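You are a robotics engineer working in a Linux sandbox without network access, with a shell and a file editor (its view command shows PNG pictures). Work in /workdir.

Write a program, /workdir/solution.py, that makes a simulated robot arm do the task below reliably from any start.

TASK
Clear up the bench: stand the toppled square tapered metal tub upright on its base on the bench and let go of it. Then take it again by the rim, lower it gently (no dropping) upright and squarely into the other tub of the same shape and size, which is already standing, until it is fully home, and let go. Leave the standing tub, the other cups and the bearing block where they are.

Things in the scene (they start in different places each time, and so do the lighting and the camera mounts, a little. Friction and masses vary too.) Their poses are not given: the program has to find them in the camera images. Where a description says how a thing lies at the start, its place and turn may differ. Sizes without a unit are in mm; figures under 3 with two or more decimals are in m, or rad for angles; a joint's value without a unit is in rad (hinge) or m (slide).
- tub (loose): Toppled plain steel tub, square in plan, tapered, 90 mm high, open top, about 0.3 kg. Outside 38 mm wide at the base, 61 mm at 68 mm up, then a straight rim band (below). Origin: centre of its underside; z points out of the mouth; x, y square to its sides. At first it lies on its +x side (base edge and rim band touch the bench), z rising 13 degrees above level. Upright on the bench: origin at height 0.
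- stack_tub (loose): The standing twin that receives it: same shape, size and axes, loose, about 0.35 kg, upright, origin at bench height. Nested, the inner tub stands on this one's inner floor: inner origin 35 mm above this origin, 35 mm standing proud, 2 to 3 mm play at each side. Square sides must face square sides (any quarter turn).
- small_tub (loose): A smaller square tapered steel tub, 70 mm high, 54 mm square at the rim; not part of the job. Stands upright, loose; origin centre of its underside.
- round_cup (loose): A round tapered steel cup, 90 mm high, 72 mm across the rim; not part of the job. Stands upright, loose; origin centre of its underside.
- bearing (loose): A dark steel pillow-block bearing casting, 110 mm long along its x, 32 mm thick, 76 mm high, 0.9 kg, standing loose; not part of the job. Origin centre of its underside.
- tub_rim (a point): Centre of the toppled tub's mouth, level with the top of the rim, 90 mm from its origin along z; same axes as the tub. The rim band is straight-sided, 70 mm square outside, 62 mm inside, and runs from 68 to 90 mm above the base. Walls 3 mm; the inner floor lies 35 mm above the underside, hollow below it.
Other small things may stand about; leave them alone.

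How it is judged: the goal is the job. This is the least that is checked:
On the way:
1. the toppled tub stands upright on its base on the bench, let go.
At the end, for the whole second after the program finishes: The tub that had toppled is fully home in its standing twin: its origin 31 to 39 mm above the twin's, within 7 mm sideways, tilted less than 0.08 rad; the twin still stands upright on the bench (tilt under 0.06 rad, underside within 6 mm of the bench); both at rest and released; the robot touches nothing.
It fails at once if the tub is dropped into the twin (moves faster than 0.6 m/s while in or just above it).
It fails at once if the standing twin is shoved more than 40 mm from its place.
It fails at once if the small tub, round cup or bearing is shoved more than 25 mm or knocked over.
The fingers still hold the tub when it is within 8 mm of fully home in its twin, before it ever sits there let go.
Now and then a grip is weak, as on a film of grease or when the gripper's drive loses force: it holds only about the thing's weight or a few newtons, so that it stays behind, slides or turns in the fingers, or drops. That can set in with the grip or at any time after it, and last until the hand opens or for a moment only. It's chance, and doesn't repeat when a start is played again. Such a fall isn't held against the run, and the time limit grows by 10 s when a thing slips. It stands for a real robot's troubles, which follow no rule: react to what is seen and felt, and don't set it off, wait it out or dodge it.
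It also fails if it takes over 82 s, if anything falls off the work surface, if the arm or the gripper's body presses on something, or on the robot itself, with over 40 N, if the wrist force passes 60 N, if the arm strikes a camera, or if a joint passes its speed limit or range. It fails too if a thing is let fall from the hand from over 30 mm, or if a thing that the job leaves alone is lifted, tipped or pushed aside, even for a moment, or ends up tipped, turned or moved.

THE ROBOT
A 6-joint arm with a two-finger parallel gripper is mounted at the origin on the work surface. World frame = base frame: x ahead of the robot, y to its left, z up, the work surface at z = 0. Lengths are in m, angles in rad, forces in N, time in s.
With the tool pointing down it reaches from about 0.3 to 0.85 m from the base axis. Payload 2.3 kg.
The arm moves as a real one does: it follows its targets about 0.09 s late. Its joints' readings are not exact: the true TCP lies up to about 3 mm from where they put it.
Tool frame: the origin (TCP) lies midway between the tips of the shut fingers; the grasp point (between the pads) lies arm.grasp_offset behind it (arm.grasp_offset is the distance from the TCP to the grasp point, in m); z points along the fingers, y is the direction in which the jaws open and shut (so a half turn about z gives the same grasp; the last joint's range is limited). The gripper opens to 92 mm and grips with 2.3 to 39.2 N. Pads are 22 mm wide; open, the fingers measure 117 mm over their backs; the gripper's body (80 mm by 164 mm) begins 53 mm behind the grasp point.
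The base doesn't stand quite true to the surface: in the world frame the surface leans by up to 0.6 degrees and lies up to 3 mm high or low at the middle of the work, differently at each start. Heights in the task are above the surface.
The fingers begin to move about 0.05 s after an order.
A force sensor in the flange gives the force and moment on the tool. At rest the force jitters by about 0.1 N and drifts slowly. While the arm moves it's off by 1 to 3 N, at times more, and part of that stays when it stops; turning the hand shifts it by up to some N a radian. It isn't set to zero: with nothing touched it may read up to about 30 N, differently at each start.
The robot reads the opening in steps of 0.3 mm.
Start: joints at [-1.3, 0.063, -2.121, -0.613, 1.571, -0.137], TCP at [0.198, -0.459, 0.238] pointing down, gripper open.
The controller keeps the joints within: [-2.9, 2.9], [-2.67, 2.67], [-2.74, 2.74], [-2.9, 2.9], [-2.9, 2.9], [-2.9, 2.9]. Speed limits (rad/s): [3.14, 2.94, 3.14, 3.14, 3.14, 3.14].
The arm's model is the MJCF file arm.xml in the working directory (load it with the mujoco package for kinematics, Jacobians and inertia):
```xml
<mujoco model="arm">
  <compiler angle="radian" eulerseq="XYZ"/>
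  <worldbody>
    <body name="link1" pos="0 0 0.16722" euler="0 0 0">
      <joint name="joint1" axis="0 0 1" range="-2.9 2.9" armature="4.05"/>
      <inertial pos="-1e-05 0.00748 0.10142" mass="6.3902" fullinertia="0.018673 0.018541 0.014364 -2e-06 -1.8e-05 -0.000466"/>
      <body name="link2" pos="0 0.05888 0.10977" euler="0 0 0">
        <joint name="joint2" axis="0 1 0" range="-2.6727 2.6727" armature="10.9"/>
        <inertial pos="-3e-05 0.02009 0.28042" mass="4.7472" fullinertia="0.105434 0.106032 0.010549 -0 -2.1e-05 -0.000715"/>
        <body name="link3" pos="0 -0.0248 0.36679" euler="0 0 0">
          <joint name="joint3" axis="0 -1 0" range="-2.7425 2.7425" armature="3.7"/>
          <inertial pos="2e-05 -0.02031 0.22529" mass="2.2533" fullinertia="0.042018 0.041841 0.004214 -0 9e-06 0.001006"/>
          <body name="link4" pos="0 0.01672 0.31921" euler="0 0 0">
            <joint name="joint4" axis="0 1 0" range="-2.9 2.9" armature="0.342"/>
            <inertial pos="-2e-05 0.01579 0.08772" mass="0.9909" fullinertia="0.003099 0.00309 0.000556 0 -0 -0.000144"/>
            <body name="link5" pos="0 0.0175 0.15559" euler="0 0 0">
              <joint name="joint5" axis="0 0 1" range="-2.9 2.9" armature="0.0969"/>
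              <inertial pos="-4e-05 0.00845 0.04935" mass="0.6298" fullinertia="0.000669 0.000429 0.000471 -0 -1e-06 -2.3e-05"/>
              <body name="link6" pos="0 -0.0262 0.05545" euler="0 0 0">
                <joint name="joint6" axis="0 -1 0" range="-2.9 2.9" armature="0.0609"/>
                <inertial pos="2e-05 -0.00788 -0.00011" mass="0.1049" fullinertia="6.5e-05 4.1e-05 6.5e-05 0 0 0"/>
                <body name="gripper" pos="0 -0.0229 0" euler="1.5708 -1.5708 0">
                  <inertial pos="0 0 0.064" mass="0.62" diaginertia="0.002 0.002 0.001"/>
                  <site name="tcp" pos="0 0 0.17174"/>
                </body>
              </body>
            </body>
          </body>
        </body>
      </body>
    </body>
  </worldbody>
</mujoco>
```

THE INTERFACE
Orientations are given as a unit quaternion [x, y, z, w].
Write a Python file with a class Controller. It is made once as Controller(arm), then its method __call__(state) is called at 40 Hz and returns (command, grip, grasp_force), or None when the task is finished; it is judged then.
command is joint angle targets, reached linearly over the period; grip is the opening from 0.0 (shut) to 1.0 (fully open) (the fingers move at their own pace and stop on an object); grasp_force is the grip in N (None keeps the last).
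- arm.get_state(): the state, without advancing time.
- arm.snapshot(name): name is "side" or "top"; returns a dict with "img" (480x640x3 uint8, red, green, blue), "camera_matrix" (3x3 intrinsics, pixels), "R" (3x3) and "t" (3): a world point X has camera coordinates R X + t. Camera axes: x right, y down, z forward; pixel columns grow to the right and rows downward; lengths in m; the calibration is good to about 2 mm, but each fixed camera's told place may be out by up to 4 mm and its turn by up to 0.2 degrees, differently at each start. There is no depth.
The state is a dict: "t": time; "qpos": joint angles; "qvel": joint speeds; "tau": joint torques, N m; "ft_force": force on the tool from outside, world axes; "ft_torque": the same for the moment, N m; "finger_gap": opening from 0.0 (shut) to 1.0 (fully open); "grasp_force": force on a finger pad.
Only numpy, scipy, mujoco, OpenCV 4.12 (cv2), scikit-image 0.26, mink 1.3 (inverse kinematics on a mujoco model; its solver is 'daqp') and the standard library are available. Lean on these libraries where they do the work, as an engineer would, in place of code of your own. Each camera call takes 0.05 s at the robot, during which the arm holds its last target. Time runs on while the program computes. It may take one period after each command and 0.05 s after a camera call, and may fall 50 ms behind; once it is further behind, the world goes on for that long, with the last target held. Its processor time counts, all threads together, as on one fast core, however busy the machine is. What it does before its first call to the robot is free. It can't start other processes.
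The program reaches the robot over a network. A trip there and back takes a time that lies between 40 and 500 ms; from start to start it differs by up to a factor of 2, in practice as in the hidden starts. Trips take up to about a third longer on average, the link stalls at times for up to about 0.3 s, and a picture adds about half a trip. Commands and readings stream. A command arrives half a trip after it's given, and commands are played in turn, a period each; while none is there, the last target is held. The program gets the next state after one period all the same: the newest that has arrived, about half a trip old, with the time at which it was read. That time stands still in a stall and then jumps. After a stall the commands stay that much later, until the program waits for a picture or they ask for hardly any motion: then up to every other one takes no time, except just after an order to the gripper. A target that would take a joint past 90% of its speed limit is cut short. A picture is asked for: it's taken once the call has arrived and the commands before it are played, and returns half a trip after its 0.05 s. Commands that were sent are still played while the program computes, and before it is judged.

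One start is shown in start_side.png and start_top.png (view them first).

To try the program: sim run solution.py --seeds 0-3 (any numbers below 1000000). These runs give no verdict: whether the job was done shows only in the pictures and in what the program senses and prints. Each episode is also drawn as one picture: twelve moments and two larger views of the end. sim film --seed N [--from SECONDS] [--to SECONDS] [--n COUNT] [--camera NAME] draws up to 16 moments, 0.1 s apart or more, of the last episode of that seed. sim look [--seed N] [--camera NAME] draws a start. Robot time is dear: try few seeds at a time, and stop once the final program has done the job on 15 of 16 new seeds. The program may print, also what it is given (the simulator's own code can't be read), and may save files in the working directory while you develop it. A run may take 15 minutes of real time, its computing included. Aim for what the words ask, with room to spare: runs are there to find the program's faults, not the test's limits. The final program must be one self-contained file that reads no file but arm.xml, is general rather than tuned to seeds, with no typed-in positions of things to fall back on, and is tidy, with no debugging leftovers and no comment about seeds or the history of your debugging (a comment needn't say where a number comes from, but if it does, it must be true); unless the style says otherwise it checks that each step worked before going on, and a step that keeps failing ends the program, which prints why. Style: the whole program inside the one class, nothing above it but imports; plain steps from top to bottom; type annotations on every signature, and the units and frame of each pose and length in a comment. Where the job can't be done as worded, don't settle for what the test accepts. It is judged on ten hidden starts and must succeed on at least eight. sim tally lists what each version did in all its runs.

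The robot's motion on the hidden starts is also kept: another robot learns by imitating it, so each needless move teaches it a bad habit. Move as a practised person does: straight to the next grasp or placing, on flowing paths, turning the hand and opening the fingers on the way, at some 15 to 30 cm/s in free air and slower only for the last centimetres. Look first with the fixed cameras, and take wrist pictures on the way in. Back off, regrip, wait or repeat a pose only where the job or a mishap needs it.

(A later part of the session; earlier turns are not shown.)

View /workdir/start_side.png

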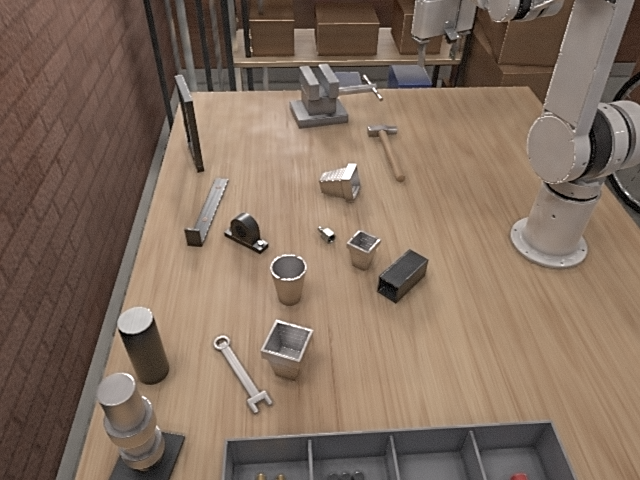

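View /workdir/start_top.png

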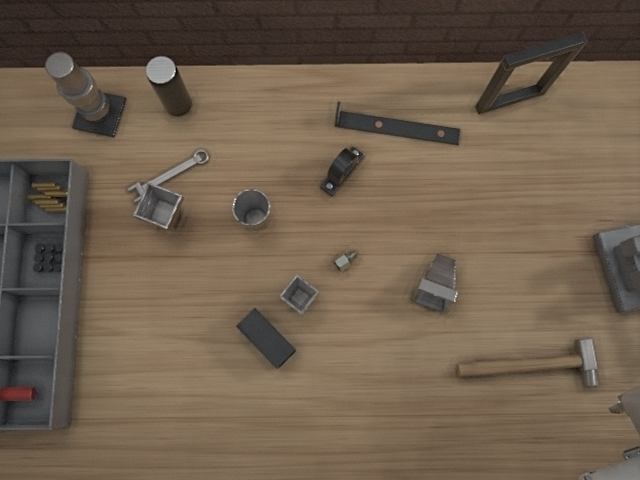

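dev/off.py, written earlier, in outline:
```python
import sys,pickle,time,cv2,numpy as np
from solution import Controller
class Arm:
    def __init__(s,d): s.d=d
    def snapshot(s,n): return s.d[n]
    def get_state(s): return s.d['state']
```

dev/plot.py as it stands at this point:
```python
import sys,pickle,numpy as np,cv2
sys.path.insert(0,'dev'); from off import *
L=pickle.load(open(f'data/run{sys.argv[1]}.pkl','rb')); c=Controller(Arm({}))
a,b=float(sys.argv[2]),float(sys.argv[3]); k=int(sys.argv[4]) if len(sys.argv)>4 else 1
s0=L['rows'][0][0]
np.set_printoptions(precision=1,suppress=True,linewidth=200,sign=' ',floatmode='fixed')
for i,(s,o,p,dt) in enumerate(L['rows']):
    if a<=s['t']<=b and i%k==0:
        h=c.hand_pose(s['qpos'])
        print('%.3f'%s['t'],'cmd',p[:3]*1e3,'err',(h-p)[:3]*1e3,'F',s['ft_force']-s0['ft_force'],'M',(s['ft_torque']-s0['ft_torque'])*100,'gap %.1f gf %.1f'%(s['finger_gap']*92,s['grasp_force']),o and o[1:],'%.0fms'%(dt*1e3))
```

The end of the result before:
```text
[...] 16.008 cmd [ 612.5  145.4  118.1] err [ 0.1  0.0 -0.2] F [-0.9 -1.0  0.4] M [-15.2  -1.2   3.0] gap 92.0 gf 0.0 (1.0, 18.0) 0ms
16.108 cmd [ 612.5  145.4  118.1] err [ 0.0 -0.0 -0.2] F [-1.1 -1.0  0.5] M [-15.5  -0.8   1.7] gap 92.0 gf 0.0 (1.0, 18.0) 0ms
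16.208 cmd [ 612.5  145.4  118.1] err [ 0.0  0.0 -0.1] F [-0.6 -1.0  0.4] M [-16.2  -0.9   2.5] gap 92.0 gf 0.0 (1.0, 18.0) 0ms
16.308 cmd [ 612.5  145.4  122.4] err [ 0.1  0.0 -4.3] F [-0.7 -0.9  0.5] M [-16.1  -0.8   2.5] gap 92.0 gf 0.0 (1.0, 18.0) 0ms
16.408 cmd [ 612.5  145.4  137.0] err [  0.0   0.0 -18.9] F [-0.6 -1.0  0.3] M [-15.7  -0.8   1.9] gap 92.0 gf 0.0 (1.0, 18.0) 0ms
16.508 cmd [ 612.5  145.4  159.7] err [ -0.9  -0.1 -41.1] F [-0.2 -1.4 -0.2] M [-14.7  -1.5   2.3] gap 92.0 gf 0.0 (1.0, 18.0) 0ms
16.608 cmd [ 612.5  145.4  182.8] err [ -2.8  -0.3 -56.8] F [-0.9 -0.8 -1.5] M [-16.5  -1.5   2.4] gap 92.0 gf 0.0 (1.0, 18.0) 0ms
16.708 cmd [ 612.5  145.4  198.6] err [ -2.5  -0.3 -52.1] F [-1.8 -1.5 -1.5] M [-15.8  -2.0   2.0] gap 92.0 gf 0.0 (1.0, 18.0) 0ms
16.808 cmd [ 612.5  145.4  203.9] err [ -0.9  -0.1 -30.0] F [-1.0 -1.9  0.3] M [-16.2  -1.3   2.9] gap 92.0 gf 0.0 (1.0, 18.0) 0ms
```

```bash
cd /workdir; cat > dev/v.py <<'E'
import sys,pickle,numpy as np,cv2
sys.path.insert(0,'dev'); from off import *
rows=[]
for sd in sys.argv[1:]:
    L=pickle.load(open(f'data/run{sd}.pkl','rb')); S=L['shots']
    c=Controller(Arm({})); vars(c).update(L['attrs']); r=[]
    for k in range(2,8,2):
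        d={'top':S[k][1],'side':S[k+1][1],'state':S[k+1][2]}; c.arm.d=d; c.look(); h=c.hand_pose(c.state['qpos'])
        if k==2: g=np.r_[h[:4],0]; st=g.copy(); st[2]=.079; lw=[.01,.01,.01,.05,.2]
        if k==4: g=st; lw=[.012,.012,0,.1,0]
        if k==6: g=c.raised(c.twin,.035); lw=[0,0,.012,.1,0]
        p,s=c.fit_tub(g,lw); print(sd,k,(p-g)*[1e3,1e3,1e3,57,57],round(s,2),[(c.fit_tub(g,lw,[v])[0]-g)*[1e3,1e3,1e3,57,57] for v in c.views])
        if k==6: print('  twin moved',(c.fit_tub(p,[.008,.008,0,.1,0])[0]-p)*1e3)
        r.append(np.vstack([crop(c,d,p,v,75,3) for v in (0,1)]))
    rows.append(np.hstack(r))
cv2.imwrite('pics/z.png',np.vstack(rows))
E
python dev/v.py 2 3; python dev/plot.py 3 7 9 3;  python dev/plot.py 3 14.5 17 3
```

View /workdir/pics/z.png

```text
2 2 [ 1.464  6.783 -7.875  1.591 -0.731] 0.47 [array([-2.495,  6.535,  9.603,  1.32 , -9.946]), array([ 1.13 ,  8.626, -6.483, -0.177, -0.262])]
2 4 [2.537 6.027 0.    0.174 0.   ] 0.47 [array([1.999, 6.265, 0.   , 0.187, 0.   ]), array([ 3.736, 11.995,  0.   ,  0.846,  0.   ])]
2 6 [ 0.     0.    -0.3   -0.325  0.   ] 0.54 [array([ 0.   ,  0.   , -2.676,  1.75 ,  0.   ]), array([ 0.   ,  0.   , -0.3  , -0.325,  0.   ])]
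  twin moved [-0.138 -0.13   0.     1.441  0.   ]
3 2 [-2.956  6.189 -0.809 -0.687 -0.314] 0.49 [array([-2.262,  5.137, -6.177, -0.667, -3.648]), array([-3.658, -4.343, -8.457, -1.134,  2.79 ])]
3 4 [-2.867  5.417  0.    -0.297  0.   ] 0.5 [array([-2.961,  5.385,  0.   ,  0.236,  0.   ]), array([-0.635,  9.465,  0.   , -0.761,  0.   ])]
3 6 [ 0.     0.    -0.372 -0.19   0.   ] 0.48 [array([ 0.   ,  0.   ,  7.25 , -2.982,  0.   ]), array([ 0.   ,  0.   , -0.469, -0.25 ,  0.   ])]
  twin moved [-0.785  0.508  0.     7.132  0.   ]
7.000 cmd [ 415.0 -125.0   83.3] err [ 0.3 -0.3  3.1] F [ 0.3 -1.0 -2.9] M [-104.0  -43.8  -13.4] gap 69.9 gf 29.9 (0.0, 30.0) 0ms
7.075 cmd [ 415.0 -125.0   82.2] err [ 0.1 -0.1  3.1] F [ 0.1 -1.2 -2.9] M [-104.3  -43.7  -13.4] gap 69.9 gf 29.9 (0.0, 30.0) 0ms
7.150 cmd [ 415.0 -125.0   81.2] err [ 0.1 -0.1  3.1] F [ 0.6 -0.9 -3.6] M [-105.0  -44.7  -13.7] gap 69.9 gf 29.9 (0.0, 30.0) 0ms
7.225 cmd [ 415.0 -125.0   80.1] err [ 0.1 -0.1  3.1] F [ 0.8 -0.5 -3.2] M [-103.7  -44.1  -14.8] gap 69.9 gf 29.9 (0.0, 30.0) 0ms
7.300 cmd [ 415.0 -125.0   79.1] err [ 0.1 -0.1  3.1] F [ 0.2 -0.8 -3.4] M [-104.9  -44.3  -14.4] gap 69.9 gf 29.9 (0.0, 30.0) 0ms
7.375 cmd [ 415.0 -125.0   78.0] err [ 0.1 -0.1  3.1] F [-0.1 -0.9 -2.9] M [-104.1  -43.9  -13.5] gap 69.9 gf 29.9 (0.0, 30.0) 0ms
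7.450 cmd [ 415.0 -125.0   77.0] err [ 0.0 -0.1  3.1] F [-0.1 -0.6 -3.1] M [-103.2  -43.8  -13.7] gap 69.9 gf 29.9 (0.0, 30.0) 1ms
7.525 cmd [ 415.0 -125.0   75.9] err [ 0.0 -0.1  3.1] F [ 0.5 -0.9 -3.4] M [-103.7  -43.9  -14.1] gap 69.9 gf 29.9 (0.0, 30.0) 0ms
7.600 cmd [ 415.0 -125.0   74.9] err [ 0.0 -0.0  3.0] F [ 0.2 -1.0 -2.8] M [-103.1  -44.7  -13.9] gap 69.9 gf 29.9 (0.0, 30.0) 0ms
7.675 cmd [ 415.0 -125.0   77.3] err [-0.0  0.0 -0.1] F [-1.6 -3.0 15.4] M [ 169.4   82.8   32.5] gap 69.9 gf 29.9 (1.0, 30.0) 1ms
7.750 cmd [ 415.0 -125.0   77.3] err [ 0.0 -0.1 -0.2] F [-2.6 -3.0 21.7] M [ 273.0  130.2   49.1] gap 69.9 gf 29.9 (1.0, 30.0) 0ms
7.825 cmd [ 415.0 -125.0   77.3] err [ 0.1 -0.2 -0.2] F [-3.3 -2.4 23.6] M [ 311.4  149.9   55.0] gap 69.9 gf 29.9 (1.0, 30.0) 0ms
7.900 cmd [ 415.0 -125.0   77.3] err [ 0.1 -0.2 -0.2] F [ 0.3 -0.9  1.1] M [-41.6 -18.0 -13.6] gap 74.4 gf 0.0 (1.0, 30.0) 1ms
7.975 cmd [ 415.0 -125.0   77.3] err [ 0.1 -0.2 -0.2] F [ 0.2 -0.4  0.2] M [-45.3 -17.5 -12.8] gap 83.0 gf 0.0 (1.0, 30.0) 0ms
8.050 cmd [ 415.0 -125.0   77.3] err [ 0.1 -0.2 -0.2] F [ 0.3 -0.8  0.6] M [-44.1 -18.2 -12.5] gap 90.1 gf 0.0 (1.0, 30.0) 0ms
8.125 cmd [ 415.0 -125.0   77.3] err [ 0.1 -0.2 -0.2] F [ 0.5 -0.9  0.6] M [-42.8 -17.3 -13.0] gap 91.7 gf 0.0 (1.0, 30.0) 0ms
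8.200 cmd [ 415.0 -125.0   77.3] err [ 0.1 -0.2 -0.2] F [ 0.4 -0.7  0.5] M [-44.7 -18.3 -14.7] gap 92.0 gf 0.0 (1.0, 30.0) 0ms
8.275 cmd [ 415.0 -125.0   77.3] err [ 0.1 -0.2 -0.2] F [ 0.1 -0.8  0.5] M [-43.4 -17.7 -14.5] gap 92.0 gf 0.0 (1.0, 30.0) 0ms
8.350 cmd [ 415.0 -125.0   77.3] err [ 0.1 -0.2 -0.2] F [ 0.4 -0.8  0.4] M [-43.7 -19.1 -13.9] gap 92.0 gf 0.0 (1.0, 30.0) 0ms
8.425 cmd [ 415.0 -125.1   77.3] err [ 0.0 -0.2 -0.2] F [ 0.4 -0.9  0.7] M [-44.4 -17.4 -12.5] gap 92.0 gf 0.0 (1.0, 30.0) 0ms
8.500 cmd [ 416.2 -127.9   78.5] err [-1.2  2.6 -1.4] F [ 0.1 -0.9  0.4] M [-42.5 -18.1 -13.5] gap 92.0 gf 0.0 (1.0, 30.0) 0ms
8.575 cmd [ 420.0 -136.9   82.3] err [-5.0 11.7 -5.2] F [ 0.3 -0.9  0.5] M [-44.1 -18.2 -13.6] gap 92.0 gf 0.0 (1.0, 30.0) 1ms
8.650 cmd [ 426.1 -151.0   88.3] err [-11.3  25.9 -11.0] F [ 0.4 -0.5  0.5] M [-44.1 -18.8 -13.9] gap 92.0 gf 0.0 (1.0, 30.0) 0ms
8.725 cmd [ 432.6 -166.4   94.8] err [-17.9  39.8 -15.7] F [ 0.2  0.5 -0.5] M [-43.6 -18.0 -13.6] gap 92.0 gf 0.0 (1.0, 30.0) 1ms
8.800 cmd [ 437.7 -178.4   99.8] err [-19.9  43.8 -16.6] F [-0.9  0.6 -0.1] M [-44.1 -16.4 -11.9] gap 92.0 gf 0.0 (1.0, 30.0) 0ms
8.875 cmd [ 440.2 -184.3  102.3] err [-15.6  35.2 -12.9] F [-0.8 -0.9  0.1] M [-42.7 -16.8 -13.0] gap 92.0 gf 0.0 (1.0, 30.0) 1ms
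8.950 cmd [ 440.5 -185.1  102.6] err [-7.6 19.2 -6.8] F [ 0.8 -1.0  0.7] M [-42.7 -18.0 -14.7] gap 92.0 gf 0.0 (1.0, 30.0) 0ms
14.550 cmd [ 483.4  335.5  136.3] err [-0.1 -0.3 22.9] F [-0.1 -0.3 -3.9] M [ 2.2 -2.2 -1.7] gap 69.9 gf 18.0 (0.0, 18.0) 0ms
14.625 cmd [ 483.4  335.5  134.2] err [-1.1 -0.9 12.7] F [ 0.1 -0.5 -4.4] M [ 1.4 -0.3 -0.6] gap 69.9 gf 18.0 (0.0, 18.0) 0ms
14.700 cmd [ 483.4  335.5  134.0] err [-2.0 -1.3  3.1] F [-0.7  0.0 -4.4] M [ 0.3 -0.2 -0.3] gap 69.9 gf 18.0 (0.0, 18.0) 0ms
14.775 cmd [ 483.4  335.5  133.0] err [-2.1 -1.4 -1.5] F [-0.1 -0.3 -4.8] M [-0.3  0.1 -0.1] gap 69.9 gf 18.0 (0.0, 18.0) 0ms
14.850 cmd [ 483.4  335.5  131.9] err [-1.4 -1.0 -1.2] F [-0.3 -0.7 -4.1] M [ 1.1 -2.9 -1.3] gap 69.9 gf 18.0 (0.0, 18.0) 1ms
14.925 cmd [ 483.4  335.5  130.9] err [-0.7 -0.6  1.2] F [-0.5 -0.5 -4.1] M [ 1.7  0.1  0.3] gap 69.9 gf 18.0 (0.0, 18.0) 0ms
15.000 cmd [ 483.4  335.5  129.8] err [-0.0 -0.3  3.3] F [-0.4 -0.2 -4.4] M [ 1.3 -1.2 -1.0] gap 69.9 gf 18.0 (0.0, 18.0) 0ms
15.075 cmd [ 483.4  335.5  128.8] err [ 0.5 -0.0  4.6] F [-0.5 -0.9 -4.1] M [ 0.4  0.4 -1.9] gap 69.9 gf 18.0 (0.0, 18.0) 1ms
15.150 cmd [ 483.4  335.5  127.7] err [ 0.7  0.1  4.9] F [ 0.2 -0.2 -3.5] M [ 1.0 -0.9 -0.1] gap 69.9 gf 18.0 (0.0, 18.0) 0ms
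15.225 cmd [ 483.4  335.5  126.7] err [ 0.7  0.3  4.5] F [-0.4 -0.3 -3.6] M [ 1.0 -0.6 -1.0] gap 69.9 gf 18.0 (0.0, 18.0) 0ms
15.300 cmd [ 483.4  335.5  125.6] err [ 0.6  0.2  3.9] F [-0.2 -0.5 -3.9] M [ 1.4 -0.1 -1.2] gap 69.9 gf 18.0 (0.0, 18.0) 1ms
15.375 cmd [ 483.4  335.5  124.6] err [ 0.2  0.1  3.4] F [ 0.4 -0.0 -3.8] M [ 0.8 -0.4 -0.2] gap 69.9 gf 18.0 (0.0, 18.0) 0ms
15.450 cmd [ 483.4  335.5  123.5] err [ 0.1  0.1  3.1] F [-0.2 -0.5 -3.9] M [ 0.6  0.7 -0.8] gap 69.9 gf 18.0 (0.0, 18.0) 1ms
15.525 cmd [ 483.4  335.5  122.5] err [ 0.1  0.1  3.2] F [ 0.3 -0.2 -4.1] M [ 1.0 -0.8 -0.7] gap 69.9 gf 18.0 (0.0, 18.0) 0ms
15.600 cmd [ 483.4  335.5  121.4] err [ 0.1  0.1  3.2] F [ 0.0  0.2 -4.2] M [ 0.1 -1.0  0.3] gap 69.9 gf 18.0 (0.0, 18.0) 1ms
15.675 cmd [ 483.4  335.5  120.4] err [ 0.1  0.1  3.2] F [ 0.6  0.1 -3.6] M [ 0.4 -0.3 -0.6] gap 69.9 gf 18.0 (0.0, 18.0) 0ms
15.750 cmd [ 483.4  335.5  119.3] err [ 0.1  0.1  3.1] F [ 0.6 -0.2 -3.8] M [ 0.7 -1.4  0.6] gap 69.9 gf 18.0 (0.0, 18.0) 0ms
15.825 cmd [ 483.4  335.5  118.3] err [ 0.0  0.0  3.1] F [ 0.4 -0.7 -3.7] M [ 0.0 -1.4 -1.1] gap 69.9 gf 18.0 (0.0, 18.0) 0ms
15.900 cmd [ 483.4  335.5  117.2] err [-0.0  0.0  3.1] F [-0.4 -0.3 -3.8] M [ 0.8 -1.6 -1.7] gap 69.9 gf 18.0 (0.0, 18.0) 0ms
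15.975 cmd [ 483.4  335.5  116.2] err [ 0.0  0.0  3.1] F [ 0.5 -0.7 -3.7] M [-0.8 -1.1 -0.0] gap 69.9 gf 18.0 (0.0, 18.0) 0ms
16.050 cmd [ 483.4  335.5  118.6] err [ 0.3  0.2  0.0] F [-1.3 -1.0  1.8] M [-11.8  21.1  -0.4] gap 69.9 gf 18.0 (0.0, 18.0) 0ms
16.125 cmd [ 483.4  335.5  118.6] err [ 0.9  0.5 -0.2] F [-1.7 -1.1  4.2] M [-11.0  31.8   0.1] gap 69.9 gf 18.0 (1.0, 18.0) 0ms
16.200 cmd [ 483.4  335.5  118.6] err [ 1.0  0.5 -0.9] F [-1.3 -0.7  4.5] M [-10.1  25.9  -0.3] gap 69.9 gf 18.0 (1.0, 18.0) 0ms
16.275 cmd [ 483.4  335.5  118.6] err [ 0.4  0.2 -1.2] F [-0.1 -0.3 -0.2] M [ 0.0  1.2 -0.4] gap 72.1 gf 0.0 (1.0, 18.0) 1ms
16.350 cmd [ 483.4  335.5  118.6] err [ 0.2  0.1 -0.4] F [ 0.0 -0.3 -0.3] M [ 0.8 -0.7 -0.4] gap 80.2 gf 0.0 (1.0, 18.0) 0ms
16.425 cmd [ 483.4  335.5  118.6] err [ 0.3  0.2  0.2] F [-0.4 -0.5 -0.4] M [ 0.1  0.0 -1.9] gap 88.8 gf 0.0 (1.0, 18.0) 0ms
16.500 cmd [ 483.4  335.5  118.6] err [ 0.2  0.1  0.1] F [-0.2 -0.4 -0.3] M [ 0.8  1.6 -0.6] gap 91.4 gf 0.0 (1.0, 18.0) 0ms
16.575 cmd [ 483.4  335.5  118.6] err [ 0.1  0.1  0.0] F [-0.2 -0.3 -0.4] M [ 0.6  0.4 -0.5] gap 91.7 gf 0.0 (1.0, 18.0) 0ms
16.650 cmd [ 483.4  335.5  118.6] err [ 0.1  0.0  0.0] F [-0.3 -0.2 -0.3] M [ 0.9  0.3 -0.3] gap 92.0 gf 0.0 (1.0, 18.0) 0ms
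16.725 cmd [ 483.4  335.5  118.6] err [ 0.1  0.0 -0.0] F [-0.3 -0.3 -0.3] M [ 0.3  1.5  0.4] gap 92.0 gf 0.0 (1.0, 18.0) 0ms
16.800 cmd [ 483.4  335.5  118.6] err [ 0.0  0.0 -0.0] F [-0.2 -0.2 -0.7] M [ 0.5  0.9 -1.1] gap 92.0 gf 0.0 (1.0, 18.0) 0ms
16.875 cmd [ 483.4  335.5  119.7] err [ 0.0  0.0 -1.1] F [-0.3 -0.3 -0.7] M [ 0.3  0.0 -1.7] gap 92.0 gf 0.0 (1.0, 18.0) 0ms
16.950 cmd [ 483.4  335.5  125.6] err [ 0.0  0.0 -7.1] F [-0.5 -0.1 -0.3] M [ 1.3  0.7 -0.6] gap 92.0 gf 0.0 (1.0, 18.0) 0ms
```

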